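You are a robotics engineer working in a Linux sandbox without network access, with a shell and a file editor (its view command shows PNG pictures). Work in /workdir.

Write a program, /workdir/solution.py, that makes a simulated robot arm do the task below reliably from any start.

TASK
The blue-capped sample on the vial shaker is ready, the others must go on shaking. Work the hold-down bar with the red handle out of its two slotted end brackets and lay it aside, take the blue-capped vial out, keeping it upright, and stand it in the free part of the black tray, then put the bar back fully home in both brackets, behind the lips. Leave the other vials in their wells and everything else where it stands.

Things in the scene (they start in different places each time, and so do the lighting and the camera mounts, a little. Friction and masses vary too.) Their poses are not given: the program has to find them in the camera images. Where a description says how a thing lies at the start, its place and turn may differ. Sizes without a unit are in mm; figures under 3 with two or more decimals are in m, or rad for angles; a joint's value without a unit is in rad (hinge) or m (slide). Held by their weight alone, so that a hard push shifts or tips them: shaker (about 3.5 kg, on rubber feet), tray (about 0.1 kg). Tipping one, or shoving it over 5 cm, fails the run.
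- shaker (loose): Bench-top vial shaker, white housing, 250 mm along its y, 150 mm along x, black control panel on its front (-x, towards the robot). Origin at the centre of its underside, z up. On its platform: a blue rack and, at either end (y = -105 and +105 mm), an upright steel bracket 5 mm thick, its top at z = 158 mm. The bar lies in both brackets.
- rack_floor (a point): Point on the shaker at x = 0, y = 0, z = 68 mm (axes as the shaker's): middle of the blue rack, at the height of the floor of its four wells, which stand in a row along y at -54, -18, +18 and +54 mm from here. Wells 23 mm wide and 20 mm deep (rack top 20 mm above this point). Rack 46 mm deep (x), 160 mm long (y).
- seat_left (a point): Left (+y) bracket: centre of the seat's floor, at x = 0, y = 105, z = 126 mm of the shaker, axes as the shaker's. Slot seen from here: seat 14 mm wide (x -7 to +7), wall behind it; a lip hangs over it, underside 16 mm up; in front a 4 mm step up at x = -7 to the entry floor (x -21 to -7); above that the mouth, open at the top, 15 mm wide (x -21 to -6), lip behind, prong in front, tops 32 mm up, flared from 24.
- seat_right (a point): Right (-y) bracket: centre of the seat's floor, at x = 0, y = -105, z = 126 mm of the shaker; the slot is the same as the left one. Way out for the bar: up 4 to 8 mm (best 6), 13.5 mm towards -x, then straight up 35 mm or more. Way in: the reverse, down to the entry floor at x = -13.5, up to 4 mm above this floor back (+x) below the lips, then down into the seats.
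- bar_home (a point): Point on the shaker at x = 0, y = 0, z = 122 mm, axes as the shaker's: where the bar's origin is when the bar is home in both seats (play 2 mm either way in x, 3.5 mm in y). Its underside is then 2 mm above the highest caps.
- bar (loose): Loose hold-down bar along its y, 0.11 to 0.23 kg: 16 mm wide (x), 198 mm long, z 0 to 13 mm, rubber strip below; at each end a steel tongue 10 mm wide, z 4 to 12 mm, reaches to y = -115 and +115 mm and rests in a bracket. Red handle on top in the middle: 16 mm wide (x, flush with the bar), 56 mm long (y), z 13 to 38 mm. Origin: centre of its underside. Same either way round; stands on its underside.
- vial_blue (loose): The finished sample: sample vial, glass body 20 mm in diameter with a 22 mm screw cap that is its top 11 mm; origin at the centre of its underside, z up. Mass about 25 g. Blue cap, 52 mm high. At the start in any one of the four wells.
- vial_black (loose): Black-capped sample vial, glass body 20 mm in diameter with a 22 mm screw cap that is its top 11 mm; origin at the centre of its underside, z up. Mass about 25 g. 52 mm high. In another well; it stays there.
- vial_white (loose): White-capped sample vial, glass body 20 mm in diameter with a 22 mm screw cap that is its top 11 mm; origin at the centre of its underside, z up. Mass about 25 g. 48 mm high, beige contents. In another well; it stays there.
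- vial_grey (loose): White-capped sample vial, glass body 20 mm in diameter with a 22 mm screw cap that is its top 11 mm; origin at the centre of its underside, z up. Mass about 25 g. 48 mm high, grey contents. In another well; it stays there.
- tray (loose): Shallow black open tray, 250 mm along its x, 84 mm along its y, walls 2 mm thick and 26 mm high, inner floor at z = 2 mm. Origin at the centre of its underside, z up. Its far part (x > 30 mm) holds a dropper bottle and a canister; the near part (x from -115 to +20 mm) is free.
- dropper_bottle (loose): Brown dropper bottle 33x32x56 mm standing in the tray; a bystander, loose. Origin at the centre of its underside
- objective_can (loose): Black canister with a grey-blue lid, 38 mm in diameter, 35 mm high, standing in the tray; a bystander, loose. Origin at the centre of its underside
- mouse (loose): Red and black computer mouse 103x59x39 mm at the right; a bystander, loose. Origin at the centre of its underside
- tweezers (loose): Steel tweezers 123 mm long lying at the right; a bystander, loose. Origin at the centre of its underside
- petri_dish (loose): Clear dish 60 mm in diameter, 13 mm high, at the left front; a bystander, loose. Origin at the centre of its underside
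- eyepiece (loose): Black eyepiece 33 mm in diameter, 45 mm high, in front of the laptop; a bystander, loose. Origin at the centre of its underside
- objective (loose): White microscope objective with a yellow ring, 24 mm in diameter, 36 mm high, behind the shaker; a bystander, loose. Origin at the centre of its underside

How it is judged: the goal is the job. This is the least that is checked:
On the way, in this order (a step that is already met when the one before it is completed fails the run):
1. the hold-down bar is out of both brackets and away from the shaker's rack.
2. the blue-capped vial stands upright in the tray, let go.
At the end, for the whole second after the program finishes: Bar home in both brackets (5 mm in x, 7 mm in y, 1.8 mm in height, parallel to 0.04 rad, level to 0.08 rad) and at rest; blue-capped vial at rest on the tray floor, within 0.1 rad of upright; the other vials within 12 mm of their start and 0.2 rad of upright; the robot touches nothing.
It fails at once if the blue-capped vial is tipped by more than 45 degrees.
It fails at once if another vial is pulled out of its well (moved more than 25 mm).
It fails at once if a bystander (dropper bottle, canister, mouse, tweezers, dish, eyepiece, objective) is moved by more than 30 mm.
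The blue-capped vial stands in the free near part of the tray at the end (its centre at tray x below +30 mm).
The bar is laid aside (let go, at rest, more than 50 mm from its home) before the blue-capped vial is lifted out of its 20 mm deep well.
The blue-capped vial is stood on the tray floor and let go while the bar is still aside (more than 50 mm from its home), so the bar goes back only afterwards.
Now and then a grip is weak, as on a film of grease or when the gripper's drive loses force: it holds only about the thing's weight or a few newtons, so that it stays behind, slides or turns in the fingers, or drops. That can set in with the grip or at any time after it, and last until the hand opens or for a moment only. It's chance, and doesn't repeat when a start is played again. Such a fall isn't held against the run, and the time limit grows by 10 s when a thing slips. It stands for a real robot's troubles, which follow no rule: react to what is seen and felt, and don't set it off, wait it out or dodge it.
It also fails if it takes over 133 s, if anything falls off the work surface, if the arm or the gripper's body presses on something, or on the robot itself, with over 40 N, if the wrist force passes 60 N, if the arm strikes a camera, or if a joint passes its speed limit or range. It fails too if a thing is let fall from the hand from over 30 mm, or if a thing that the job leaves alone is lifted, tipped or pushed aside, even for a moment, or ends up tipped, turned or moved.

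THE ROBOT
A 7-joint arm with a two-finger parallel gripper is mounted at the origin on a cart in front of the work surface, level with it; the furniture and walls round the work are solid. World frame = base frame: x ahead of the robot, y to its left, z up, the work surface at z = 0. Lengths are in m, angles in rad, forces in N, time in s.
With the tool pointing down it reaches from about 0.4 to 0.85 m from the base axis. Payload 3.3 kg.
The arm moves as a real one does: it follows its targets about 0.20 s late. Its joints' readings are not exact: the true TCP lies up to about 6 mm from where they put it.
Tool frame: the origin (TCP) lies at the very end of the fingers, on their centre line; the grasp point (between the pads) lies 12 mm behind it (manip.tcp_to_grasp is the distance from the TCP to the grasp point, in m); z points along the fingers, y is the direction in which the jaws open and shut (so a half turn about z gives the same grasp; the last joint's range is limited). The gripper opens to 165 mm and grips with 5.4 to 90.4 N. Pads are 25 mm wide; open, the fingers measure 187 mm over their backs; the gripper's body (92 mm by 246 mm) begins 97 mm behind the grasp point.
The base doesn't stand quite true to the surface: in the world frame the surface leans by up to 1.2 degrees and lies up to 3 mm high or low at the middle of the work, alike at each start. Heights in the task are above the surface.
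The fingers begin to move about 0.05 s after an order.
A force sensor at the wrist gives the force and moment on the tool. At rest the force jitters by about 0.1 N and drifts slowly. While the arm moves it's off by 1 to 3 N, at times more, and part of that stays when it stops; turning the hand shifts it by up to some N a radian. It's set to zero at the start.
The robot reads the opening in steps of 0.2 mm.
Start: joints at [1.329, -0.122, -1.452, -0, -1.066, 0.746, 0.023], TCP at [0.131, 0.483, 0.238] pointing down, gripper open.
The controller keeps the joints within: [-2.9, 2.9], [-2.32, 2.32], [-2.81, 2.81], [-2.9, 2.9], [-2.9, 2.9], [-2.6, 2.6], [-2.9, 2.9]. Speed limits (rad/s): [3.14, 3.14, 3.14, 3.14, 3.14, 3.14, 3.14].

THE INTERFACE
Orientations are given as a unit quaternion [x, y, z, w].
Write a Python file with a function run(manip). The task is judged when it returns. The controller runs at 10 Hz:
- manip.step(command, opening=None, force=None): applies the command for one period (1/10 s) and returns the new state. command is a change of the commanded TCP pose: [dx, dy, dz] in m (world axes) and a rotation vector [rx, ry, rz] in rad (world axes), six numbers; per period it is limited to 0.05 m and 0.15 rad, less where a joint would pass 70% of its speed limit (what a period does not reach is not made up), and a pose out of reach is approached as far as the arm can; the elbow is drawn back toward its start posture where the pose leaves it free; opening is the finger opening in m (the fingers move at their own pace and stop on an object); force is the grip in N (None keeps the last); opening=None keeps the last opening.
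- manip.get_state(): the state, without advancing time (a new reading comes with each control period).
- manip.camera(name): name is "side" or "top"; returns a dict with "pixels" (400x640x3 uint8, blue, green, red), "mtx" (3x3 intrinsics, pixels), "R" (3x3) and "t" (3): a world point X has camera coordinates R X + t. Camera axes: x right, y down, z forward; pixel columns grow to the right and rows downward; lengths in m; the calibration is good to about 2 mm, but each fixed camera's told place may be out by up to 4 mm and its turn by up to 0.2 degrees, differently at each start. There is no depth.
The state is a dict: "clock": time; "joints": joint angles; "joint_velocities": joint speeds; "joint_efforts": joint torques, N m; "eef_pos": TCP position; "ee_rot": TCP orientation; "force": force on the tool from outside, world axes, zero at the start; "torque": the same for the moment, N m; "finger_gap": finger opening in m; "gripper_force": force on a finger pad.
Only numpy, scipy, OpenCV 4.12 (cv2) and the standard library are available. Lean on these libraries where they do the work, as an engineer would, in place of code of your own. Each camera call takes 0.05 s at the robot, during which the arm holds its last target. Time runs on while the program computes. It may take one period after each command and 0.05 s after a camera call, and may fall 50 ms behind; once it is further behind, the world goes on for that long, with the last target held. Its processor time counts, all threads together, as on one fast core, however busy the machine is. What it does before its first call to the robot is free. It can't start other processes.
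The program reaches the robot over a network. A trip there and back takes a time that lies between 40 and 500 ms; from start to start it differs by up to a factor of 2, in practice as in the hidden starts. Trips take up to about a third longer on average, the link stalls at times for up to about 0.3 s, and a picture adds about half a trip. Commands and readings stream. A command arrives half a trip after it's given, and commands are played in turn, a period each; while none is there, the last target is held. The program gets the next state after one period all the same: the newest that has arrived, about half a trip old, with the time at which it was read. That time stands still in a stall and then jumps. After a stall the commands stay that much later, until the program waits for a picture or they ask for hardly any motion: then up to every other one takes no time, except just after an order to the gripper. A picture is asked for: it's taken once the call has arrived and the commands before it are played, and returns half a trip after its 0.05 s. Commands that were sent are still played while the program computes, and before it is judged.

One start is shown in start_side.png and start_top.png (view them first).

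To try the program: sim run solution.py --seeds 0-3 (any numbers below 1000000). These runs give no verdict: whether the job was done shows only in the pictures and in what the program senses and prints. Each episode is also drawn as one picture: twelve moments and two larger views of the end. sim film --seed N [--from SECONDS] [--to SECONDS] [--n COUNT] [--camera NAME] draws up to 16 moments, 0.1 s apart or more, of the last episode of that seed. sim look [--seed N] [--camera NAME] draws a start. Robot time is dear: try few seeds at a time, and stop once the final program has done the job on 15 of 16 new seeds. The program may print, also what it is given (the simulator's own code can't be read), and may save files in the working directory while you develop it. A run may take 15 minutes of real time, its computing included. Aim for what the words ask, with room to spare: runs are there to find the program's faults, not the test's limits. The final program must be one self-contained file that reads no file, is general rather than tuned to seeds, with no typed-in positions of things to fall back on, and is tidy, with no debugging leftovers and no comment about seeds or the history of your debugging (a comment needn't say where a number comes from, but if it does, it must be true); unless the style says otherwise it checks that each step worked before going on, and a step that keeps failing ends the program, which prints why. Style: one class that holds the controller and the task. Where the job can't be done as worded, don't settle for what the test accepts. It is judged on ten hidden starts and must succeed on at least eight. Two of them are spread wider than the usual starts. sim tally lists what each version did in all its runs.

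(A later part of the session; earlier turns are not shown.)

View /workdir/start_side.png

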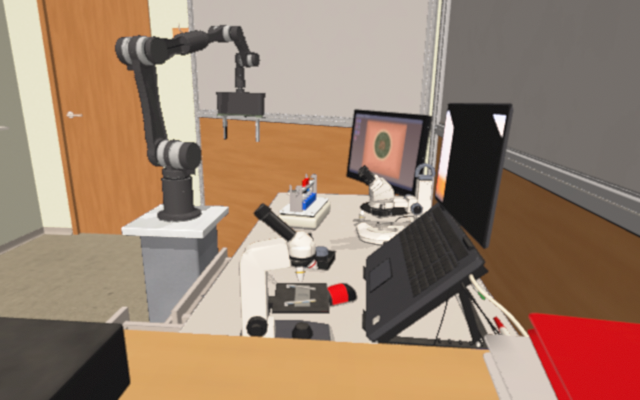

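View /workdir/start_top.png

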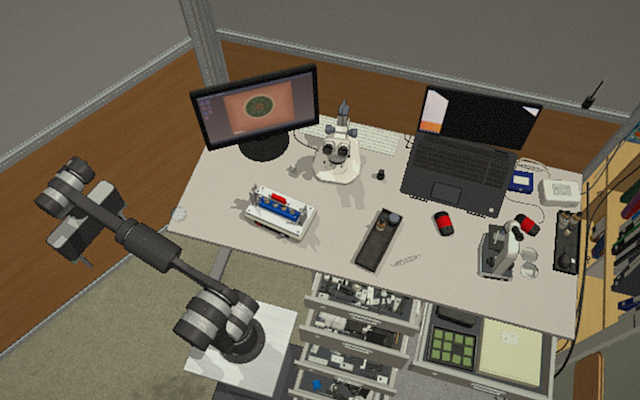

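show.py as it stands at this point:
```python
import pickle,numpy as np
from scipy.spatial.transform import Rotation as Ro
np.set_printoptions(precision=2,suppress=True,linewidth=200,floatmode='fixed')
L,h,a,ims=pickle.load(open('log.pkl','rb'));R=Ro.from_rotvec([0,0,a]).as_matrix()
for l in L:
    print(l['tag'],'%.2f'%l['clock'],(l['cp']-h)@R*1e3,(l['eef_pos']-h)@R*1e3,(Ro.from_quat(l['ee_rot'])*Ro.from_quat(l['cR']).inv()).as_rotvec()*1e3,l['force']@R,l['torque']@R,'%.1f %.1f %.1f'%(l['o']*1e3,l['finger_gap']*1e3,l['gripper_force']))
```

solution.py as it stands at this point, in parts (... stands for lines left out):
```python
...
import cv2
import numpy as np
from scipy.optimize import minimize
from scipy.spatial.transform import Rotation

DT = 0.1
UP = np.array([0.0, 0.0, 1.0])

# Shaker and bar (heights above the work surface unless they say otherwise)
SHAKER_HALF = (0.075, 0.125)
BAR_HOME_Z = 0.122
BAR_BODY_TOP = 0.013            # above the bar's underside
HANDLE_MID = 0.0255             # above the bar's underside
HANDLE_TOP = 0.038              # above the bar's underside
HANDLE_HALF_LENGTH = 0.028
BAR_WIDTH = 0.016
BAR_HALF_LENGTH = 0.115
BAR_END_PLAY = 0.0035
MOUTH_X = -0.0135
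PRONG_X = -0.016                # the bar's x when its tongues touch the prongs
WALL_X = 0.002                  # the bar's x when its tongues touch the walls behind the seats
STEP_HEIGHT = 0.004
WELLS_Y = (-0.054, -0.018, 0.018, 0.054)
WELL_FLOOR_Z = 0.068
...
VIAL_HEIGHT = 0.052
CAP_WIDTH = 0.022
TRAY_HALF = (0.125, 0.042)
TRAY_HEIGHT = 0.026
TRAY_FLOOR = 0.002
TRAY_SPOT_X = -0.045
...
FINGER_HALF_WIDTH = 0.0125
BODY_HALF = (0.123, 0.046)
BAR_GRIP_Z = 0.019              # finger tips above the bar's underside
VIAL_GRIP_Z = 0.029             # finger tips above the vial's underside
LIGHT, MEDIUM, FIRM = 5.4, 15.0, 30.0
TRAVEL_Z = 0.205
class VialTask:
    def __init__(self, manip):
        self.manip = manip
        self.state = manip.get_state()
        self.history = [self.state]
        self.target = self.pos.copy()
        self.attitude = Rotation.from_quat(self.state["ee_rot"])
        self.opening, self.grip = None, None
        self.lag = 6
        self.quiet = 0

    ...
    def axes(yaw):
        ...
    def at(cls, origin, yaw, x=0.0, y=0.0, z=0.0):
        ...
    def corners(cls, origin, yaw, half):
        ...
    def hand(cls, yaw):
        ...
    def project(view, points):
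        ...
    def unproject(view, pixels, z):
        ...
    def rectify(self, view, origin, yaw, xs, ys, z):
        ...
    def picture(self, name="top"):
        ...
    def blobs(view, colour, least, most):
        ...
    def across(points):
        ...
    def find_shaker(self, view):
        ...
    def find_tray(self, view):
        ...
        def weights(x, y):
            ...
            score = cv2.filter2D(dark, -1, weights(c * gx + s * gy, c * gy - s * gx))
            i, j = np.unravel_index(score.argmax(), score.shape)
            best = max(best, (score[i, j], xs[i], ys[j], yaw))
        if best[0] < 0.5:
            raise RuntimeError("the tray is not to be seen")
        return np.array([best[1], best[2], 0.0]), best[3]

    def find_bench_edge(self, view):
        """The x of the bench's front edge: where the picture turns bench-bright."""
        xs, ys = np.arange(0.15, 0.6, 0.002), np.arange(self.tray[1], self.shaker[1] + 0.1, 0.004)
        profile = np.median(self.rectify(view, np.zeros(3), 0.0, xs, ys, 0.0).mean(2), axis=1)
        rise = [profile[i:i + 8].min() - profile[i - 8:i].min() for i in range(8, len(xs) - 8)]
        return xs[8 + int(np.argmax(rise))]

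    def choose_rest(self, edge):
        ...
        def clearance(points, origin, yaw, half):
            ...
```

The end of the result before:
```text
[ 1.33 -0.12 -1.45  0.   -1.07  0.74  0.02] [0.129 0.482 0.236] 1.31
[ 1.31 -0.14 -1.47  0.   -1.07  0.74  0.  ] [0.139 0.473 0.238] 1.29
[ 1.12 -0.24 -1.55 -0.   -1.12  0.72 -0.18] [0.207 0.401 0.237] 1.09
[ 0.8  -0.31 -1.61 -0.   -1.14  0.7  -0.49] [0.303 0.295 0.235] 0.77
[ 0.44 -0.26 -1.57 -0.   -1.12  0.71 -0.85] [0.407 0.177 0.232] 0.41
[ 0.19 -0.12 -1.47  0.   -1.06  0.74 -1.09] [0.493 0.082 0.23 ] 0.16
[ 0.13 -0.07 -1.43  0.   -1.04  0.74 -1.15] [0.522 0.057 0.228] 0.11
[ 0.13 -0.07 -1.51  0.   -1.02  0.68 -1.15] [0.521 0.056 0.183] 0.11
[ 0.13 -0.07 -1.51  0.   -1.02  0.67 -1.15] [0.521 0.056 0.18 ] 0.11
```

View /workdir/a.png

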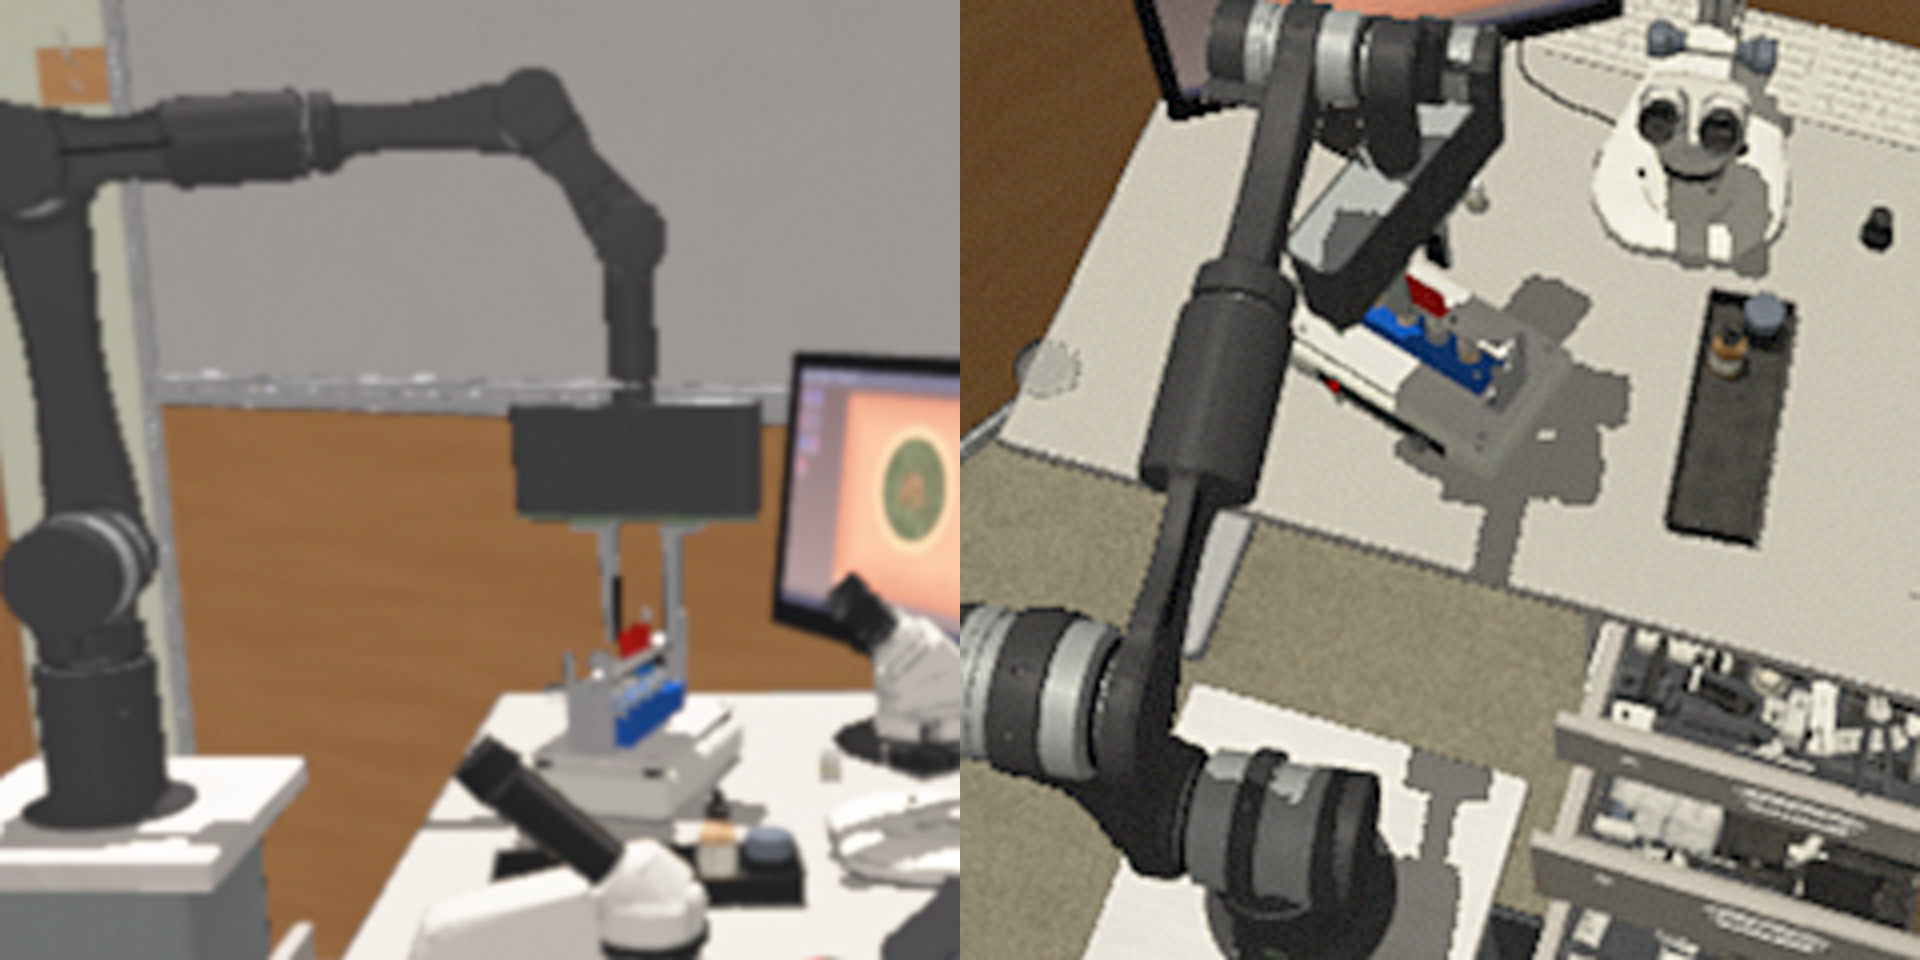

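```bash
cd /workdir; python3 - <<'E'
s=open('solution.py').read()
i=s.index('    def find_bench_edge'); s=s[:i]
s+='''    def find_bench_edges(self, view):
        """The x of the bench's front edge and the y of its left one: where the picture turns bench-bright."""
        def edge(coords, profile):
            rise = [profile[i:i + 8].min() - profile[i - 8:i].min() for i in range(8, len(coords) - 8)]
            return coords[8 + int(np.argmax(rise))]

        def grey(xs, ys):
            return self.rectify(view, np.zeros(3), 0.0, xs, ys, 0.0).mean(2)

        xs = np.arange(0.15, self.shaker[0], 0.002)
        front = edge(xs, np.median(grey(xs, np.arange(self.tray[1], self.shaker[1] + 0.1, 0.004)), axis=1))
        ys = np.arange(0.7, self.shaker[1], -0.002)
        left = edge(ys, np.median(grey(front + np.arange(0.02, 0.3, 0.004), ys), axis=0))
        return front, left

    def choose_rest(self, front, left):
        """The place and yaw for the bar that leave most room for it and for the hand."""
        def clearance(points, origin, yaw, half):
            out = np.abs((points - origin) @ np.column_stack(self.axes(yaw))) - half
            return (np.linalg.norm(np.maximum(out, 0), axis=-1) + np.minimum(out.max(-1), 0)).min(-1)

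        # Bystanders stand behind shaker and tray, right of the tray and along the left edge.
        back = max(self.shaker[0], self.tray[0]) + SHAKER_HALF[0]
        left -= 0.07
        grid = np.meshgrid(np.arange(front, back, 0.0125), np.arange(self.tray[1], left, 0.0125))
        spots = self.at(np.zeros(3), 0.0, *grid).reshape(-1, 3)
        spots = spots[np.linalg.norm(spots, axis=1) > 0.4]
        along = np.linspace(-1, 1, 9)
        best = (-np.inf, -np.inf)
        for turn in np.arange(-1.5, 1.51, 0.15):
            yaw = self.yaw + turn
            low = self.at(spots[:, None], yaw, np.r_[0 * along, -0.025, 0.025], np.r_[BAR_HALF_LENGTH * along, 0, 0])
            body = self.at(spots[:, None], yaw, BODY_HALF[0] * np.r_[along, along, -1, 1],
                           BODY_HALF[1] * np.r_[np.ones(9), -np.ones(9), 0, 0])
            margin = np.min([
                clearance(low, self.shaker, self.yaw, np.add(SHAKER_HALF, (0.012, 0))) - BAR_WIDTH / 2,
                clearance(low, self.tray, self.tray_yaw, TRAY_HALF) - BAR_WIDTH / 2,
                clearance(body, self.shaker, self.yaw, BRACKETS_HALF),
                low[..., 0].min(1) - front,
                left - low[..., 1].max(1),
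                low[..., 1].min(1) - self.tray[1] + TRAY_HALF[1],
                back + 0.02 - np.maximum(low[..., 0].max(1), body[..., 0].max(1))], axis=0)
            score = np.minimum(margin, 0.04) - 0.004 * abs(turn) - 0.02 * np.linalg.norm(spots - self.shaker, axis=1)
            i = score.argmax()
            if score[i] > best[0]:
                best = (score[i], margin[i], spots[i], yaw)
        if best[1] < 0.005:
            raise RuntimeError("there is no room to lay the bar down")
        return best[2], self.wrist_yaw(best[2], best[3])

    def find_blue_well(self, view):
        """The y of the well whose cap is blue, or None."""
        patch = np.linspace(-0.004, 0.004, 5)
        blueness = []
        for y in WELLS_Y:
            b, _, r = self.rectify(view, self.shaker, self.yaw, patch, y + patch, WELL_FLOOR_Z + 0.050).mean((0, 1))
            blueness.append((b - r) / (b + r + 60))
        second, first = np.sort(blueness)[-2:]
        self.note("caps", np.round(blueness, 2))
        return WELLS_Y[int(np.argmax(blueness))] if first - second > 0.12 else None

    # ------------------------------------------------------------------ motion

    def note(self, *a):
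        print("%.1f" % self.state["clock"], *[np.round(x, 4) if isinstance(x, (float, np.ndarray)) else x for x in a])

    @property
    def pos(self):
        return np.asarray(self.state["eef_pos"], float)

    @property
    def force(self):
        return np.mean([s["force"] for s in self.history[-2:]], axis=0)

    @staticmethod
    def wrist_yaw(point, yaw):
        """Of the two hand yaws that give the same grasp, one that the last joint can reach."""
        highest = np.arctan2(point[1], point[0]) + 1.1
        return highest - (highest - yaw) % np.pi

    def tick(self, target=None, attitude=None):
        """One control period, with the commanded pose taken to the given one."""
        moving = target is not None or attitude is not None
        target = self.target if target is None else target
        attitude = self.attitude if attitude is None else attitude
        command = np.r_[target - self.target, (attitude * self.attitude.inv()).as_rotvec()]
        self.state = self.manip.step(command, self.opening, self.grip)
        self.target, self.attitude = np.array(target), attitude
        self.quiet = 0 if moving else self.quiet + 1
        if self.state["clock"] > self.history[-1]["clock"]:
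            self.history = self.history[-5:] + [self.state]

    def settle(self):
        """Wait until the readings show the last command carried out, arm and fingers at rest."""
        for _ in range(30):
            recent = np.array([np.r_[s["eef_pos"], 0.1 * s["joints"][6], s["finger_gap"] / 2] for s in self.history[-3:]])
            if self.quiet >= self.lag + 2 and self.state["clock"] >= self.sent + 0.3 and np.ptp(recent, axis=0).max() < 0.0004:
                return
            self.tick()

    def fingers(self, opening, grip=None):
        self.opening, self.grip = opening, grip or self.grip
        self.quiet = 0

    def move(self, target, yaw=None, speed=0.3):
        """Go straight to the target, easing in and out; give way and fail on meeting something."""
        start, first = self.target, self.attitude
        turn = np.zeros(3)
        if yaw is not None:
            yawing = Rotation.from_rotvec((yaw - self.hand_yaw) * UP)
            turn, self.hand_yaw = yawing.as_rotvec(), yaw
        distance, angle = np.linalg.norm(target - start), np.linalg.norm(turn)
        count = int(np.ceil(max(distance / speed, np.sqrt(distance / 0.15), angle / 0.9, DT) / DT))
        before = self.force
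        for i in range(1, count + 1):
            share = (i / count) ** 2 * (3 - 2 * i / count)
            self.tick(start + share * (target - start), Rotation.from_rotvec(share * turn) * first)
            if np.linalg.norm(self.force - before) > 25:
                self.tick(self.pos)
                raise RuntimeError("the hand ran into something")

    def trim(self):
        """In free space: take out what is left between the commanded pose and the readings."""
        self.settle()
        wanted = self.target
        self.target, self.attitude = self.pos, Rotation.from_quat(self.state["ee_rot"])
        self.tick(wanted, self.hand(self.hand_yaw))

    def travel(self, point, yaw, height=TRAVEL_Z):
        """Rise, cross over at a safe height, and come down to the point."""
        self.move(self.level(self.target, max(height, self.target[2])))
        self.move(self.level(point, max(height, point[2])), yaw)
        self.move(point, speed=0.15)

    @staticmethod
    def level(point, z):
        return np.array([point[0], point[1], z])

    def touch(self, direction, reach, threshold, lead=0.004):
        """Creep along direction until it is resisted; returns where, or None if it isn't within reach.

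        The command never runs more than lead ahead of the readings, so the arm's own give
        limits the force however late the readings come.
        """
        self.settle()
        start, origin, before = self.target, self.pos, self.force
        ahead, waited = 0.0, 0
        for _ in range(150):
            gone = (self.pos - origin) @ direction
            if (before - self.state["force"]) @ direction > threshold:
                contact = self.pos
                self.note("touch", direction, gone * 1e3, self.state["force"] - before, self.state["torque"], Rotation.from_quat(self.state["ee_rot"]).__mul__(self.attitude.inv()).as_rotvec() * 1e3)
                self.tick(start + gone * direction)
                return contact
            waited += ahead >= reach
            if waited > self.lag + 4:
                break
            ahead = min(ahead + 0.0012, max(ahead + 0.0001, gone + lead), reach)
            self.tick(start + ahead * direction)
        self.note("no touch", direction, (self.pos - origin) @ direction * 1e3, self.force - before)
        return None

    def shift_by(self, offset, speed=0.08):
        self.move(self.target + offset, speed=speed)

    def holds(self, width):
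        return abs(self.state["finger_gap"] - width) < 0.004

    def look(self):
        """Swing the arm out of the top camera's way and take a picture."""
        bearing = max(np.arctan2(p[1], p[0]) for p in (self.shaker, self.rest)) + 0.42
        self.travel(self.at(np.zeros(3), bearing, x=0.48, z=TRAVEL_Z), self.yaw)
        self.tick()
        self.tick()
        return self.picture()

    # ------------------------------------------------------------------ steps

    def survey(self):
        view = self.picture()
        self.shaker, self.yaw = self.find_shaker(view)
        self.ex, self.ey = self.axes(self.yaw)
        self.tray, self.tray_yaw = self.find_tray(view)
        self.rest, self.rest_yaw = self.choose_rest(*self.find_bench_edges(view))
        self.note("survey", self.shaker, self.yaw, self.tray, self.tray_yaw, self.rest, self.rest_yaw)
        # The fingers have to close anyway; how long they take to start tells the link's delay.
        gap = self.state["finger_gap"]
        self.fingers(0.0, MEDIUM)
        self.lag = 0
        while self.lag < 12 and self.state["finger_gap"] > gap - 0.002:
            self.tick()
            self.lag += 1
        self.note("lag", self.lag)

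    def feel_shaker(self):
        """Find the bar's home by touch: its height from the bar's top, its y from the end stop."""
        beside = self.at(self.shaker, self.yaw, y=0.057, z=BAR_HOME_Z + BAR_BODY_TOP + 0.016)
        self.travel(beside, self.yaw)
        self.trim()
        top = self.touch(-UP, 0.032, 2.5)
        if top is None:
            raise RuntimeError("the bar is not where it was seen")
        self.shift_by(0.008 * UP)
        end = self.touch(-self.ey, 0.038, 5.0, lead=0.006)
        if end is None:
            raise RuntimeError("the handle is not where it was seen")
        y = (end - self.shaker) @ self.ey - FINGER_HALF_WIDTH - HANDLE_HALF_LENGTH + BAR_END_PLAY
        self.home = self.at(self.shaker, self.yaw, y=y, z=top[2] - BAR_BODY_TOP)
        self.bar, self.bar_yaw = self.home - BAR_END_PLAY * self.ey, self.yaw
        self.note("home y,z", y * 1e3, (self.home[2] - BAR_HOME_Z) * 1e3)
        self.shift_by(0.005 * self.ey)

    def grasp_bar(self):
        """Take the handle where the bar is known to be, giving way sideways if the bar doesn't."""
        across = self.axes(self.bar_yaw)[0]
        above = self.bar + (HANDLE_TOP + 0.012) * UP
        near = np.linalg.norm((above - self.target)[:2]) < 0.08 and above[2] > BAR_HOME_Z
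        self.fingers(0.05, LIGHT)
        self.travel(above, self.bar_yaw, above[2] if near else TRAVEL_Z)
        self.move(self.bar + BAR_GRIP_Z * UP, speed=0.06)
        self.trim()
        before = self.force
        self.fingers(0.0)
        for _ in range(3):
            self.settle()
            push = (self.force - before) @ across
            self.note("grasp", self.force - before, self.state["finger_gap"] * 1e3, (self.pos - self.target) * 1e3)
            if abs(push) < 2.0:
                break
            give = (self.pos - self.target) @ across + np.sign(push) * (self.state["finger_gap"] - BAR_WIDTH + 0.002) / 2
            self.shift_by(give * across)
        self.fingers(0.0, FIRM)
        self.tick()
        if not self.holds(BAR_WIDTH):
            raise RuntimeError("the handle is not between the fingers")

    def unhook_bar(self):
        """Up to the lips, forward to the prongs, and out through the mouths."""
        self.shift_by(((self.home - self.bar) @ self.ey) * self.ey)
        if self.touch(UP, 0.014, 6.0, lead=0.003) is not None:
            self.shift_by(-0.002 * UP)
        prong = self.touch(-self.ex, 0.028, 4.0, lead=0.006)
        if prong is None:
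            raise RuntimeError("the bar did not come forward to the prongs")
        x = (prong - self.home) @ self.ex - PRONG_X
        self.note("home x", x * 1e3)
        self.home = self.home + x * self.ex
        self.shift_by((MOUTH_X - PRONG_X) * self.ex)
        self.settle()
        self.move(self.level(self.target, self.home[2] + BAR_GRIP_Z + 0.055), speed=0.04)

    def lay_bar_aside(self):
        self.grasp_bar()
        self.unhook_bar()
        floor = self.home[2] - BAR_HOME_Z
        self.travel(self.level(self.rest + self.shift, floor + BAR_GRIP_Z + 0.016), self.rest_yaw, self.target[2])
        self.fingers(0.0, MEDIUM)
        self.trim()
        if not self.holds(BAR_WIDTH):
            raise RuntimeError("the bar slipped out of the fingers")
        down = self.touch(-UP, 0.032, 7.0)
        if down is None:
            raise RuntimeError("the bar did not meet the bench")
        self.bar, self.bar_yaw = self.level(self.target, down[2] - BAR_GRIP_Z), self.rest_yaw
        self.note("bar rest", self.bar)
        self.let_go(0.04)

    def let_go(self, opening):
        self.fingers(opening)
        for _ in range(4):
            self.tick()
        self.shift_by(0.035 * UP)

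    def move_vial(self):
        y = self.find_blue_well(self.look())
        if y is None:
            raise RuntimeError("no blue cap is to be seen in the rack")
        grip = self.at(self.home, self.yaw, y=y, z=WELL_FLOOR_Z - BAR_HOME_Z + VIAL_GRIP_Z)
        self.fingers(0.042, MEDIUM)
        self.travel(grip + 0.035 * UP, self.yaw)
        self.trim()
        self.move(grip, speed=0.06)
        self.settle()
        before = self.force
        self.fingers(0.0)
        self.settle()
        self.note("vial", self.force - before, self.state["finger_gap"] * 1e3, self.state["torque"])
        if not self.holds(CAP_WIDTH):
            raise RuntimeError("the vial is not between the fingers")
        self.shift_by(0.03 * UP, 0.05)
        spot = self.at(self.tray + self.shift, self.tray_yaw, x=TRAY_SPOT_X)
        self.travel(self.level(spot, self.bar[2] + TRAY_FLOOR + VIAL_GRIP_Z + 0.014), self.tray_yaw)
        self.trim()
        if not self.holds(CAP_WIDTH):
            raise RuntimeError("the vial slipped out of the fingers")
        down = self.touch(-UP, 0.028, 2.5, lead=0.003)
        self.note("vial down", down)
        self.let_go(0.042)

    def return_bar(self):
        self.grasp_bar()
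        self.shift_by(0.02 * UP)
        mouth = self.at(self.home, self.yaw, x=MOUTH_X, z=BAR_GRIP_Z)
        self.travel(mouth + 0.045 * UP, self.yaw, mouth[2] + 0.055)
        self.fingers(0.0, MEDIUM)
        self.trim()
        floor = self.touch(-UP, 0.05, 7.0)
        self.note("entry floor", (floor - mouth) * 1e3)
        self.fingers(0.0, FIRM)
        self.shift_by(0.002 * UP)
        wall = self.touch(self.ex, 0.022, 4.0, lead=0.006)
        self.note("wall", (wall - self.home) @ self.ex * 1e3)
        self.shift_by(-WALL_X * self.ex)
        self.fingers(0.0, MEDIUM)
        seat = self.touch(-UP, 0.012, 7.0)
        self.note("seat", (seat - floor) * 1e3)
        self.let_go(0.04)
        self.look()

    @property
    def shift(self):
        return (self.home - self.shaker) * [1, 1, 0]

    def run(self):
        try:
            self.survey()
            self.feel_shaker()
            self.lay_bar_aside()
            self.move_vial()
            self.return_bar()
        except RuntimeError as error:
            print("Stopped:", error)


def run(manip):
    VialTask(manip).run()
'''
s=s.replace("SHAKER_HALF = (0.075, 0.125)\n","SHAKER_HALF = (0.075, 0.125)\nBRACKETS_HALF = (0.03, 0.108)   # footprint of rack and brackets\n")
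s=s.replace(" and self.state[\"clock\"] >= self.sent + 0.3","")
s=s.replace("        self.opening, self.grip = None, None\n","        jaws = self.attitude.apply([0, -1, 0])\n        self.hand_yaw = np.arctan2(jaws[1], jaws[0])\n        self.opening, self.grip = None, None\n")
open('solution.py','w').write(s)
E
cat > wrap.py <<'E'

import pickle as _p
class _M:
    def __init__(s,m): s.m=m;s.log=[];s.ims=[]
    def get_state(s): return s.m.get_state()
    def step(s,c,o=None,f=None):
        r=s.m.step(c,o,f);s.log.append(dict(r,cmd=np.array(c),o=o,f=f));return r
    def camera(s,n):
        r=s.m.camera(n);s.ims.append((n,s.m.get_state()['clock'],r));return r
def run(manip):
    m=_M(manip);t=VialTask(m)
    try: t.run()
    finally:
        name='%04d'%(int(m.ims[0][2]['t'][0]*1e7)%10000);print('log',name)
        _p.dump((m.log,m.ims,{k:v for k,v in vars(t).items() if k!='manip'}),open('/workdir/d/L%s.pkl'%name,'wb'))
E
cat solution.py wrap.py > dev.py; time sim run dev.py --seeds 0-1
```

```text
seed 0: ran (88.28 s, 0.23 s of it while the program computed)
  peaks (forces smoothed over 0.04 s; joint_speed as a share of its limit): {'wrist_N': 29.16, 'joint_speed': 0.53}
  printed:
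    0.0 survey [0.5196 0.0556 0.    ] -0.2929 [ 0.54  -0.242  0.   ] 0.06 [0.478  0.2705 0.    ] 1.2071
    0.9 lag 4
    8.9 touch [-0. -0. -1.] 17.3338 [-0.7169  0.2677  3.1208] [0.0587 0.1837 0.0143] [-0.2414  0.1823 -0.0142]
    13.4 touch [-0.2887 -0.9574 -0.    ] 23.3311 [0.5952 5.0532 0.0314] [ 1.1446 -0.2413 -0.0406] [ 2.734  -4.4421  0.4084]
    13.5 home y,z -3.3721 -2.1838
    17.3 grasp [-6.2411  3.8425  6.1909] 17.114 [-2.739   0.6052 -0.327 ]
    18.1 grasp [-2.0124  1.9911  4.5965] 16.318 [ 0.1479 -0.1946 -0.7616]
    18.8 grasp [ 0.4226  0.9592 -1.4018] 16.119 [ 0.7716 -0.4083 -0.4821]
    22.4 touch [0. 0. 1.] 7.9619 [  1.7173   0.0212 -13.066 ] [-0.0684 -0.3852  0.0149] [-0.2334  0.1694 -0.1311]
    26.2 touch [-0.9574  0.2887 -0.    ] 17.3674 [ 4.1925 -0.4887 16.7476] [-0.141  -1.2773  0.1626] [ 0.5768 -8.0344 -0.8696]
    26.3 home x -6.7056
    36.6 touch [-0. -0. -1.] 13.1163 [-1.2209 -1.8388 10.2564] [-0.596   0.849   0.1173] [-0.1019 -0.0126  0.3002]
    36.7 bar rest [4.706e-01 2.692e-01 3.000e-04]
    40.7 caps [-0.04 -0.03  0.76 -0.09]
    47.0 vial [0.0236 0.1118 0.044 ] 21.293 [ 0.0045  0.0239 -0.0025]
    57.7 touch [-0. -0. -1.] 21.2431 [-0.6653  0.3053  4.2221] [0.0089 0.2991 0.0029] [-0.2858 -0.0479  0.0319]
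    57.8 vial down [ 0.4878 -0.2461  0.0239]
    65.1 grasp [-0.0985 -0.0497  0.2796] 15.92 [-0.0485  0.0338 -0.1647]
    77.0 touch [-0. -0. -1.] 41.2934 [-1.7027  0.2364  9.6878] [-0.1117  0.439  -0.0523] [-0.8393 -0.7307 -2.784 ]
    77.1 entry floor [ 0.4252 -0.4106  3.3998]
    80.5 touch [ 0.9574 -0.2887  0.    ] 15.2733 [-3.8102  1.3759 -3.4358] [0.3987 0.9751 0.1403] [-0.3437  5.2376  0.3471]
    80.6 wall 2.257
    82.9 touch [-0. -0. -1.] 6.7386 [-0.3117 -0.6831 10.2158] [-0.136   0.5737  0.0083] [-1.0183 -0.3913 -0.5446]
    83.0 seat [12.3697 -3.9454 -4.2415]
    log 3181
seed 1: ran (81.62 s, 0.23 s of it while the program computed)
  peaks (forces smoothed over 0.04 s; joint_speed as a share of its limit): {'wrist_N': 19.6, 'joint_speed': 0.39}
  printed:
    0.0 survey [0.519  0.1171 0.    ] 0.2546 [ 0.496 -0.282  0.   ] 0.3 [ 0.4095 -0.0945  0.    ] 0.1046
    0.9 lag 4
    8.6 touch [-0. -0. -1.] 16.109 [-1.151  -0.1188  4.1078] [0.0143 0.2384 0.03  ] [-0.3422  0.1513  0.1047]
    13.2 touch [ 0.2519 -0.9678 -0.    ] 26.0396 [-1.5422  6.6005  1.2822] [1.5654 0.445  0.0382] [ 3.8226 -1.9253 -1.723 ]
    13.3 home y,z -6.1108 -1.002
    17.0 grasp [-0.0362  0.2785  0.9348] 15.92 [-0.0065 -0.1397 -0.1795]
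    20.4 touch [0. 0. 1.] 8.0953 [ 0.0875  1.232  -7.3673] [ 0.0953 -0.0248  0.0271] [-0.3843  0.0121  0.1083]
    23.7 touch [-0.9678 -0.2519 -0.    ] 16.4413 [4.7722 0.1774 7.4957] [ 0.2928 -1.2981  0.594 ] [ 1.357  -7.6085  2.57  ]
    23.8 home x -0.478
    33.4 touch [-0. -0. -1.] 17.4915 [-1.812   0.1514  9.3764] [0.1676 0.522  0.0025] [-0.2076  0.5837  0.0796]
    33.5 bar rest [ 0.4106 -0.1005 -0.0028]
    37.5 caps [-0.08  0.76 -0.12 -0.09]
    43.3 vial [-0.2672 -0.0775 -0.2022] 21.492 [0.0158 0.009  0.0124]
    53.0 touch [-0. -0. -1.] 17.6156 [-1.1947  0.322   5.2899] [-0.0028  0.2338  0.0461] [-0.633  -0.1944 -0.1617]
    53.1 vial down [ 0.4542 -0.3017  0.0244]
    59.5 grasp [-0.388   0.1355  1.1163] 16.119 [-0.0025 -0.0449 -0.2577]
    71.0 touch [-0. -0. -1.] 41.1876 [-1.9882  0.3166 10.1905] [-0.0908  0.5295  0.0422] [-0.1667 -0.2286  0.0139]
    71.1 entry floor [ 0.0376 -0.0588  3.6161]
    74.1 touch [0.9678 0.2519 0.    ] 14.9646 [-3.8267 -1.3322 -2.7987] [-0.3006  0.9399  0.4475] [-1.5338  4.8469  1.6259]
    74.2 wall 1.6557
    76.6 touch [-0. -0. -1.] 6.6489 [0.7865 0.1767 9.1575] [-0.0535  0.4106  0.0471] [ 0.0186 -0.5459  0.0559]
    76.7 seat [12.4768  3.3158 -4.1121]
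    log 2786
seed 0 drawn, picture: /workdir/pics/film_15_0.png
seed 1 drawn, picture: /workdir/pics/film_15_1.png
2 run

real	2m3.733s
user	0m0.026s
sys	0m0.008s
```

View /workdir/pics/film_15_0.png

```bash
cd /workdir; cat > show.py <<'E'
import pickle,numpy as np,sys
from scipy.spatial.transform import Rotation as Ro
np.set_printoptions(precision=1,suppress=True,linewidth=200,floatmode='fixed')
L,ims,V=pickle.load(open('d/L%s.pkl'%sys.argv[1],'rb'));R=Ro.from_rotvec([0,0,V['yaw']]).as_matrix();h=V['home']+[0,0,.019]
st=int(sys.argv[4]) if len(sys.argv)>4 else 1
for l in L[::st]:
  if float(sys.argv[2])<=l['clock']<=float(sys.argv[3]):
    print('%.1f'%l['clock'],l['cmd'][:3]@R*1e3,(l['eef_pos']-h)@R*1e3,l['force']@R,'[%.2f %.2f %.2f]'%tuple(l['torque']@R),'%.0f %.1f %.1f'%(l['o']*1e3,l['finger_gap']*1e3,l['gripper_force']))
E
python3 show.py 3181 16 29 2; echo; python3 show.py 3181 76 85 2
```

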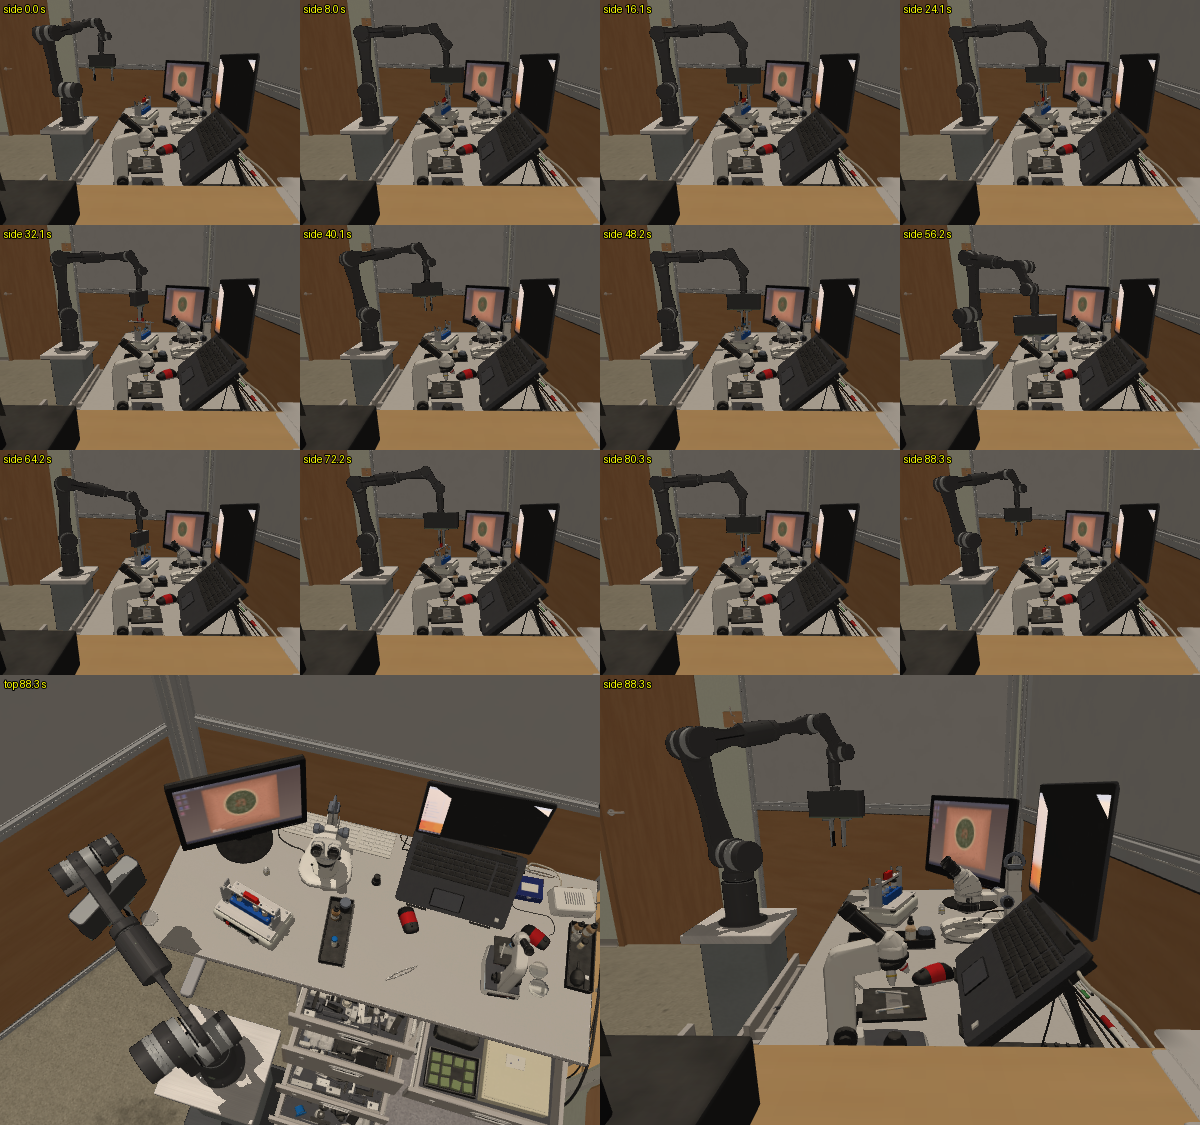

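```text
16.0 [0.0 0.0 0.0] [ 6.3 -3.2  1.8] [-0.1  0.3  0.2] [0.02 0.00 0.01] 50 49.9 0.0
16.2 [0.0 0.0 0.0] [ 6.6 -3.3  0.2] [0.1 0.3 0.1] [-0.01 0.00 0.00] 50 49.9 0.0
16.4 [0.0 0.0 0.0] [ 6.6 -3.4 -0.1] [-0.2  0.0  0.3] [-0.00 0.01 -0.01] 50 49.9 0.0
16.6 [0.0 0.0 0.0] [ 6.6 -3.5 -0.2] [0.0 0.2 0.1] [0.01 0.01 0.02] 0 49.9 0.0
16.8 [0.0 0.0 0.0] [ 6.7 -3.5 -0.2] [0.1 0.3 0.1] [0.03 0.02 0.01] 0 49.9 0.0
17.0 [0.0 0.0 0.0] [ 5.5 -3.7 -0.1] [-9.0  2.1 13.4] [0.54 2.69 0.02] 0 19.3 6.1
17.2 [0.0 0.0 0.0] [ 3.9 -3.7 -0.3] [-7.2  1.9  6.4] [0.44 1.91 0.00] 0 17.1 5.6
17.4 [-2.2 -0.0  0.0] [ 3.9 -3.7 -0.3] [-7.2  1.9  6.2] [0.44 1.91 0.01] 0 17.1 5.6
17.6 [0.0 0.0 0.0] [ 3.9 -3.7 -0.3] [-7.1  2.0  6.1] [0.45 1.89 0.01] 0 17.1 5.6
17.8 [0.0 0.0 0.0] [ 3.7 -3.7 -0.4] [-6.0  2.9  7.8] [0.64 1.58 0.01] 0 16.9 5.6
18.0 [0.0 0.0 0.0] [ 2.6 -3.7 -0.8] [-2.9  1.4  5.0] [0.29 0.80 0.03] 0 16.3 5.4
18.2 [-1.0 -0.0  0.0] [ 2.5 -3.6 -0.7] [-2.1  1.2  3.6] [0.28 0.65 0.04] 0 16.3 5.4
18.4 [0.0 0.0 0.0] [ 2.5 -3.6 -0.7] [-1.4  1.3  1.9] [0.30 0.50 0.02] 0 16.3 5.4
18.6 [0.0 0.0 0.0] [ 2.4 -3.6 -0.7] [-0.3  1.3 -0.8] [0.29 0.18 0.01] 0 16.1 5.4
18.8 [0.0 0.0 0.0] [ 2.2 -3.7 -0.5] [-0.0  1.1 -1.1] [0.18 0.08 0.02] 0 16.1 5.4
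19.0 [0.0 1.8 0.0] [ 2.1 -3.7 -0.3] [ 0.5  0.6 -1.5] [0.15 0.01 0.02] 0 16.1 5.4
19.2 [0.0 0.0 0.0] [ 2.0 -3.7 -0.2] [ 0.4  0.9 -1.4] [0.20 0.02 0.02] 0 15.9 29.9
19.4 [0.0 0.0 0.0] [ 0.8 -3.5 -0.2] [-0.1 -0.2 -1.0] [-0.03 0.08 0.01] 0 15.9 29.9
19.6 [0.0 0.0 0.0] [-0.1 -1.8 -0.4] [ 0.5  0.7 -1.1] [0.03 -0.00 -0.01] 0 15.9 29.9
19.8 [0.0 0.0 0.0] [ 0.1 -1.2 -0.5] [ 0.0  0.3 -0.5] [0.02 0.03 -0.00] 0 15.9 29.9
20.0 [0.0 0.0 0.0] [ 0.8 -0.7 -0.4] [ 0.1  0.3 -1.1] [0.02 0.00 0.00] 0 15.9 29.9
20.2 [0.0 0.0 0.0] [ 1.1 -0.4 -0.3] [-0.0  0.4 -1.2] [0.01 0.01 0.01] 0 15.9 29.9
20.4 [0.0 0.0 1.2] [ 1.2 -0.3 -0.2] [ 0.2  0.1 -1.5] [0.02 0.03 0.00] 0 15.9 29.9
20.6 [0.0 0.0 0.1] [ 1.4 -0.2 -0.1] [ 0.6  0.0 -1.6] [0.02 -0.00 0.00] 0 15.9 29.9
20.8 [0.0 0.0 0.4] [2.0 0.2 1.2] [-0.3  0.0 -1.0] [-0.01 0.09 0.03] 0 15.9 29.9
21.0 [0.0 0.0 0.6] [2.1 0.2 2.3] [-0.2  0.3 -1.5] [0.00 0.10 0.03] 0 15.9 29.9
21.2 [0.0 0.0 0.3] [1.7 0.1 2.8] [ 0.3  0.3 -1.2] [0.01 0.03 0.00] 0 15.9 29.9
21.4 [0.0 0.0 0.4] [ 1.4 -0.1  3.9] [-0.1  0.6 -1.3] [0.03 0.02 0.01] 0 15.9 29.9
21.6 [0.0 0.0 0.6] [ 1.4 -0.1  5.0] [ 0.1  0.4 -1.8] [0.02 0.01 0.02] 0 15.9 29.9
21.8 [0.0 0.0 0.6] [ 1.4 -0.1  6.0] [ 0.4  0.8 -1.5] [0.03 0.01 0.03] 0 15.9 29.9
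22.0 [0.0 0.0 0.6] [ 1.4 -0.1  7.2] [-0.0  0.5 -1.2] [0.01 0.01 -0.00] 0 15.9 29.9
22.1 [0.0 0.0 0.3] [ 1.4 -0.1  7.5] [ 0.3  0.3 -4.3] [-0.05 -0.07 -0.01] 0 15.9 29.9
22.4 [0.0 0.0 0.1] [ 1.3 -0.1  7.7] [  1.8   0.9 -14.2] [0.05 -0.39 0.01] 0 15.9 29.9
22.6 [ 0.0  0.0 -1.0] [ 1.3 -0.1  7.8] [  4.2   1.6 -23.7] [0.26 -0.96 0.01] 0 15.9 29.9
22.8 [0.0 0.0 0.0] [ 0.4 -0.1  8.3] [  3.4   3.2 -28.1] [0.52 -0.79 -0.00] 0 15.9 29.9
23.0 [0.0 0.0 0.0] [ 0.2 -0.1  8.4] [  3.1   2.6 -27.6] [0.50 -0.77 -0.02] 0 15.9 29.9
23.2 [0.0 0.0 0.0] [ 1.3 -0.1  7.9] [  2.7   0.9 -26.9] [-0.01 -0.78 -0.00] 0 15.9 29.9
23.4 [0.0 0.0 0.0] [ 1.4 -0.1  7.7] [  0.6   0.0 -16.9] [-0.14 -0.13 0.00] 0 15.9 29.9
23.6 [-1.2 -0.0  0.0] [ 1.4 -0.1  7.6] [  0.5  -0.1 -10.8] [-0.15 -0.08 0.00] 0 15.9 29.9
23.8 [-1.2 -0.0  0.0] [ 1.4 -0.1  7.6] [-0.5 -0.4 -6.2] [-0.25 0.16 0.01] 0 15.9 29.9
24.0 [-0.1  0.0  0.0] [1.3 0.2 7.5] [ 0.4  0.3 -3.5] [-0.16 -0.04 0.01] 0 15.9 29.9
24.1 [-0.1 -0.0  0.0] [1.1 0.3 7.5] [ 0.3  0.2 -3.3] [-0.13 -0.02 0.00] 0 15.9 29.9
24.4 [-1.2 -0.0  0.0] [-3.8  0.0  6.3] [ 0.3 -0.1 -1.0] [-0.00 0.02 -0.01] 0 15.9 29.9
24.6 [-1.2 -0.0  0.0] [-4.5 -0.1  6.0] [ 0.2  0.7 -1.0] [0.01 0.03 0.01] 0 15.9 29.9
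24.8 [-1.0 -0.0  0.0] [-5.3 -0.2  5.8] [-0.3  0.5 -1.2] [0.01 0.01 0.00] 0 15.9 29.9
25.0 [-1.2 -0.0  0.0] [-7.7 -0.2  5.8] [ 0.5  0.2 -1.6] [0.00 0.01 0.00] 0 15.9 29.9
25.2 [-1.0  0.0  0.0] [-9.8 -0.2  5.8] [ 0.3  0.1 -1.5] [0.02 0.02 0.00] 0 15.9 29.9
25.4 [-0.9 -0.0  0.0] [-11.7  -0.2   5.8] [ 0.4  0.4 -1.2] [0.01 0.00 0.01] 0 15.9 29.9
25.6 [-1.1  0.0  0.0] [-13.6  -0.2   5.8] [ 0.6  0.2 -1.4] [0.00 -0.00 -0.01] 0 15.9 29.9
25.8 [-1.2 -0.0  0.0] [-15.8  -0.2   5.8] [ 0.7 -0.4 -1.1] [-0.09 -0.10 -0.01] 0 15.9 29.9
26.0 [-0.1  0.0  0.0] [-15.9   0.5   5.9] [ 2.2 -0.1 -1.2] [-0.05 -0.53 0.01] 0 15.9 29.9
26.2 [-0.1 -0.0  0.0] [-16.0  -0.2   6.6] [ 5.1  0.9 -1.6] [0.23 -1.26 0.16] 0 15.9 30.0
26.4 [1.3 0.0 0.0] [-16.1  -0.4   6.7] [ 6.6  0.2 -2.8] [0.07 -1.64 0.16] 0 15.9 30.0
26.6 [0.0 0.0 0.0] [-16.1  -0.4   6.8] [ 7.0  0.1 -2.6] [0.08 -1.72 0.16] 0 15.9 30.0
26.8 [0.0 0.0 0.0] [-15.9  -0.4   5.7] [ 3.8  0.4 -1.1] [0.15 -0.95 0.09] 0 15.9 29.9
26.9 [0.0 0.0 0.0] [-15.9  -0.8   5.4] [ 2.8  0.5 -1.4] [0.11 -0.67 0.08] 0 15.9 29.9
27.2 [0.0 0.0 0.0] [-15.7  -0.0   5.2] [ 0.4  0.2 -1.5] [-0.02 -0.10 -0.00] 0 15.9 29.9
27.4 [0.0 0.0 0.0] [-15.7   0.4   5.5] [ 0.5  0.4 -1.2] [0.02 -0.01 0.00] 0 15.9 29.9
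27.6 [0.0 0.0 0.0] [-15.3  -0.3   5.6] [-0.2  0.5 -1.4] [0.00 0.02 -0.02] 0 15.9 29.9
27.8 [0.0 0.0 0.0] [-14.2  -0.1   5.7] [-0.4  0.3 -1.5] [0.01 0.01 0.01] 0 15.9 29.9
28.0 [0.0 0.0 0.0] [-13.8  -0.0   5.8] [-0.3  0.3 -1.4] [-0.00 0.02 0.01] 0 15.9 29.9
28.2 [0.0 0.0 2.3] [-13.6  -0.2   5.8] [-0.2  0.2 -1.5] [0.00 0.03 0.01] 0 15.9 29.9
28.4 [0.0 0.0 4.4] [-13.5  -0.2   5.8] [-0.3  0.3 -1.1] [-0.00 0.01 0.01] 0 15.9 29.9
28.4 [0.0 0.0 5.5] [-13.5  -0.2   5.8] [-0.3  0.3 -1.1] [-0.00 0.01 0.01] 0 15.9 29.9
28.8 [0.0 0.0 5.5] [-12.5   0.2  10.5] [-0.1  0.2 -1.7] [0.01 0.03 0.01] 0 15.9 29.9
29.0 [0.0 0.0 4.4] [-13.3  -0.2  13.3] [ 0.4  0.2 -1.8] [0.00 0.00 0.01] 0 15.9 29.9

76.1 [ 0.0  0.0 -0.5] [-13.4  -0.3   8.5] [-0.2  0.4 -0.8] [0.01 0.02 -0.00] 0 15.9 15.0
76.3 [ 0.0  0.0 -0.8] [-13.4  -0.3   7.0] [ 0.1  0.4 -1.3] [0.01 0.01 0.00] 0 15.9 15.0
76.5 [ 0.0  0.0 -0.7] [-13.4  -0.3   5.6] [-0.1  0.4 -1.2] [0.01 0.01 0.01] 0 15.9 15.0
76.7 [ 0.0  0.0 -0.5] [-13.3  -0.3   4.4] [-0.5  0.5  0.4] [-0.07 0.05 -0.01] 0 15.9 15.0
76.9 [ 0.0  0.0 -0.4] [-13.0  -0.3   3.5] [-0.5  0.5  4.6] [-0.15 0.12 -0.01] 0 15.9 15.0
77.1 [0.0 0.0 3.9] [-13.0  -0.3   3.3] [-2.2 -0.0 12.2] [-0.29 0.55 -0.06] 0 15.9 15.0
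77.3 [0.0 0.0 1.0] [-12.9  -0.3   3.3] [-3.1 -0.5 17.2] [-0.36 0.82 -0.04] 0 15.9 15.0
77.5 [0.0 0.0 0.0] [-12.9  -0.2   3.3] [-3.1 -0.6 17.2] [-0.37 0.84 -0.05] 0 15.9 30.0
77.7 [0.0 0.0 0.0] [-13.0  -0.3   3.4] [-0.9  0.4  5.9] [-0.16 0.22 -0.04] 0 15.9 30.0
77.9 [0.0 0.0 0.0] [-13.0  -0.3   3.5] [0.6 0.1 1.7] [-0.13 -0.05 -0.01] 0 15.9 30.0
78.1 [1.2 0.0 0.0] [-13.9  -0.7   3.9] [-0.4  0.1 -1.1] [0.01 0.02 0.00] 0 15.9 30.0
78.3 [1.2 0.0 0.0] [-13.5  -0.5   4.8] [-0.0  0.2 -1.2] [0.01 0.01 -0.02] 0 15.9 30.0
78.5 [ 0.4 -0.0  0.0] [-12.4  -0.2   5.3] [-0.2  0.3 -1.0] [0.01 0.03 -0.01] 0 15.9 30.0
78.7 [ 1.0 -0.0  0.0] [-9.9 -0.3  5.3] [-0.2  0.5 -1.2] [0.02 0.03 -0.00] 0 15.9 30.0
78.9 [1.2 0.0 0.0] [-8.3 -0.4  5.4] [-0.1  0.5 -1.2] [0.01 0.02 -0.00] 0 15.9 30.0
78.9 [ 0.1 -0.0  0.0] [-8.3 -0.4  5.4] [-0.1  0.5 -1.2] [0.01 0.02 -0.00] 0 15.9 30.0
79.3 [1.2 0.0 0.0] [-4.9 -0.5  5.4] [ 0.2  0.1 -1.1] [0.01 0.02 0.03] 0 15.9 30.0
79.5 [1.1 0.0 0.0] [-4.2 -0.5  5.4] [ 0.1  0.4 -1.2] [0.03 0.03 0.01] 0 15.9 30.0
79.7 [1.1 0.0 0.0] [-2.6 -0.3  5.4] [-0.1  0.2 -1.1] [0.00 0.04 -0.01] 0 15.9 30.0
79.9 [1.0 0.0 0.0] [-0.9 -0.3  5.4] [ 0.0  0.4 -1.1] [-0.01 0.02 0.02] 0 15.9 30.0
80.1 [1.2 0.0 0.0] [ 1.2 -0.3  5.4] [ 0.2  0.3 -1.4] [0.03 0.03 0.01] 0 15.9 30.0
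80.3 [ 0.8 -0.0  0.0] [ 2.1 -0.4  5.3] [-1.5  0.1 -0.7] [0.05 0.35 0.10] 0 15.9 30.0
80.5 [ 0.1 -0.0  0.0] [ 2.3 -0.5  5.0] [-4.0  0.5 -0.2] [0.10 1.05 0.14] 0 15.9 30.0
80.7 [-1.0 -0.0  0.0] [ 2.4 -0.7  4.6] [-6.7  0.8  0.0] [0.13 1.77 0.10] 0 15.9 30.0
80.9 [0.0 0.0 0.0] [ 2.4 -0.8  4.4] [-7.6  0.7 -1.1] [0.15 1.95 0.11] 0 15.9 30.0
81.1 [0.0 0.0 0.0] [ 2.2 -0.3  5.5] [-3.9 -0.4 -1.5] [-0.14 0.99 0.22] 0 15.9 15.0
81.3 [0.0 0.0 0.0] [2.1 0.0 5.8] [-2.0  0.2 -1.3] [-0.06 0.56 0.22] 0 15.9 15.0
81.5 [ 0.0  0.0 -1.2] [1.8 0.1 5.9] [-0.7  0.6 -1.1] [0.01 0.20 0.06] 0 15.9 15.0
81.7 [ 0.0  0.0 -1.2] [ 1.3 -0.0  5.9] [-0.1  0.6 -1.0] [0.00 0.02 -0.00] 0 15.9 15.0
81.9 [ 0.0  0.0 -0.2] [ 0.4 -0.3  4.9] [ 0.1  0.3 -0.9] [0.02 0.01 -0.01] 0 15.9 15.0
82.1 [ 0.0  0.0 -0.8] [-0.3 -0.6  3.2] [ 0.2 -0.2 -1.4] [-0.01 0.03 0.00] 0 15.9 15.0
82.3 [ 0.0  0.0 -0.7] [-0.6 -0.7  2.0] [-0.0  0.4 -0.9] [-0.01 0.03 0.00] 0 15.9 15.0
82.5 [ 0.0  0.0 -0.3] [-0.2 -0.5  1.0] [ 0.1  0.0 -0.8] [0.01 0.02 0.00] 0 15.9 15.0
82.7 [ 0.0  0.0 -1.0] [-0.1 -0.5 -0.6] [-0.0  0.5  0.2] [-0.08 0.04 -0.00] 0 15.9 15.0
82.9 [ 0.0  0.0 -0.1] [ 0.0 -0.5 -0.8] [-1.8 -0.4  9.0] [-0.30 0.51 0.01] 0 15.9 15.0
83.1 [0.0 0.0 0.0] [ 0.4 -0.3 -0.9] [-2.2 -1.1 14.3] [-0.47 0.63 0.01] 40 15.9 15.0
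83.3 [0.0 0.0 0.0] [ 0.7 -0.2 -1.0] [-2.6 -1.3 18.7] [-0.58 0.81 0.01] 40 15.9 15.0
83.5 [0.0 0.0 3.6] [ 0.6 -0.2 -2.3] [-0.7 -0.3  0.3] [-0.03 0.09 -0.00] 40 38.4 0.0
83.7 [ 0.0  0.0 10.4] [ 0.1 -0.4 -2.4] [0.2 0.5 0.2] [0.01 0.00 0.01] 40 40.0 0.0
83.9 [0.0 0.0 3.6] [-1.2 -0.8 -0.7] [ 0.2  0.0 -0.4] [0.01 -0.00 -0.00] 40 40.0 0.0
84.1 [0.0 0.0 8.0] [-0.5 -0.5 13.0] [-0.2  0.4 -1.1] [0.02 0.01 -0.01] 40 40.0 0.0
84.3 [0.0 0.0 8.0] [ 0.2 -0.2 28.2] [-0.0  0.3 -0.3] [0.00 0.02 0.00] 40 40.0 0.0
84.5 [-3.1  2.5  0.0] [-0.2 -0.4 40.7] [-0.3  0.1 -0.1] [0.01 0.02 0.00] 40 40.0 0.0
84.7 [-13.8  11.1   0.0] [ 0.2 -0.2 56.0] [0.2 1.1 0.2] [0.03 -0.01 0.00] 40 40.0 0.0
84.9 [-21.5  17.3   0.0] [-1.9  1.2 64.2] [ 1.0 -0.1 -0.5] [-0.02 -0.03 0.01] 40 40.0 0.0
```

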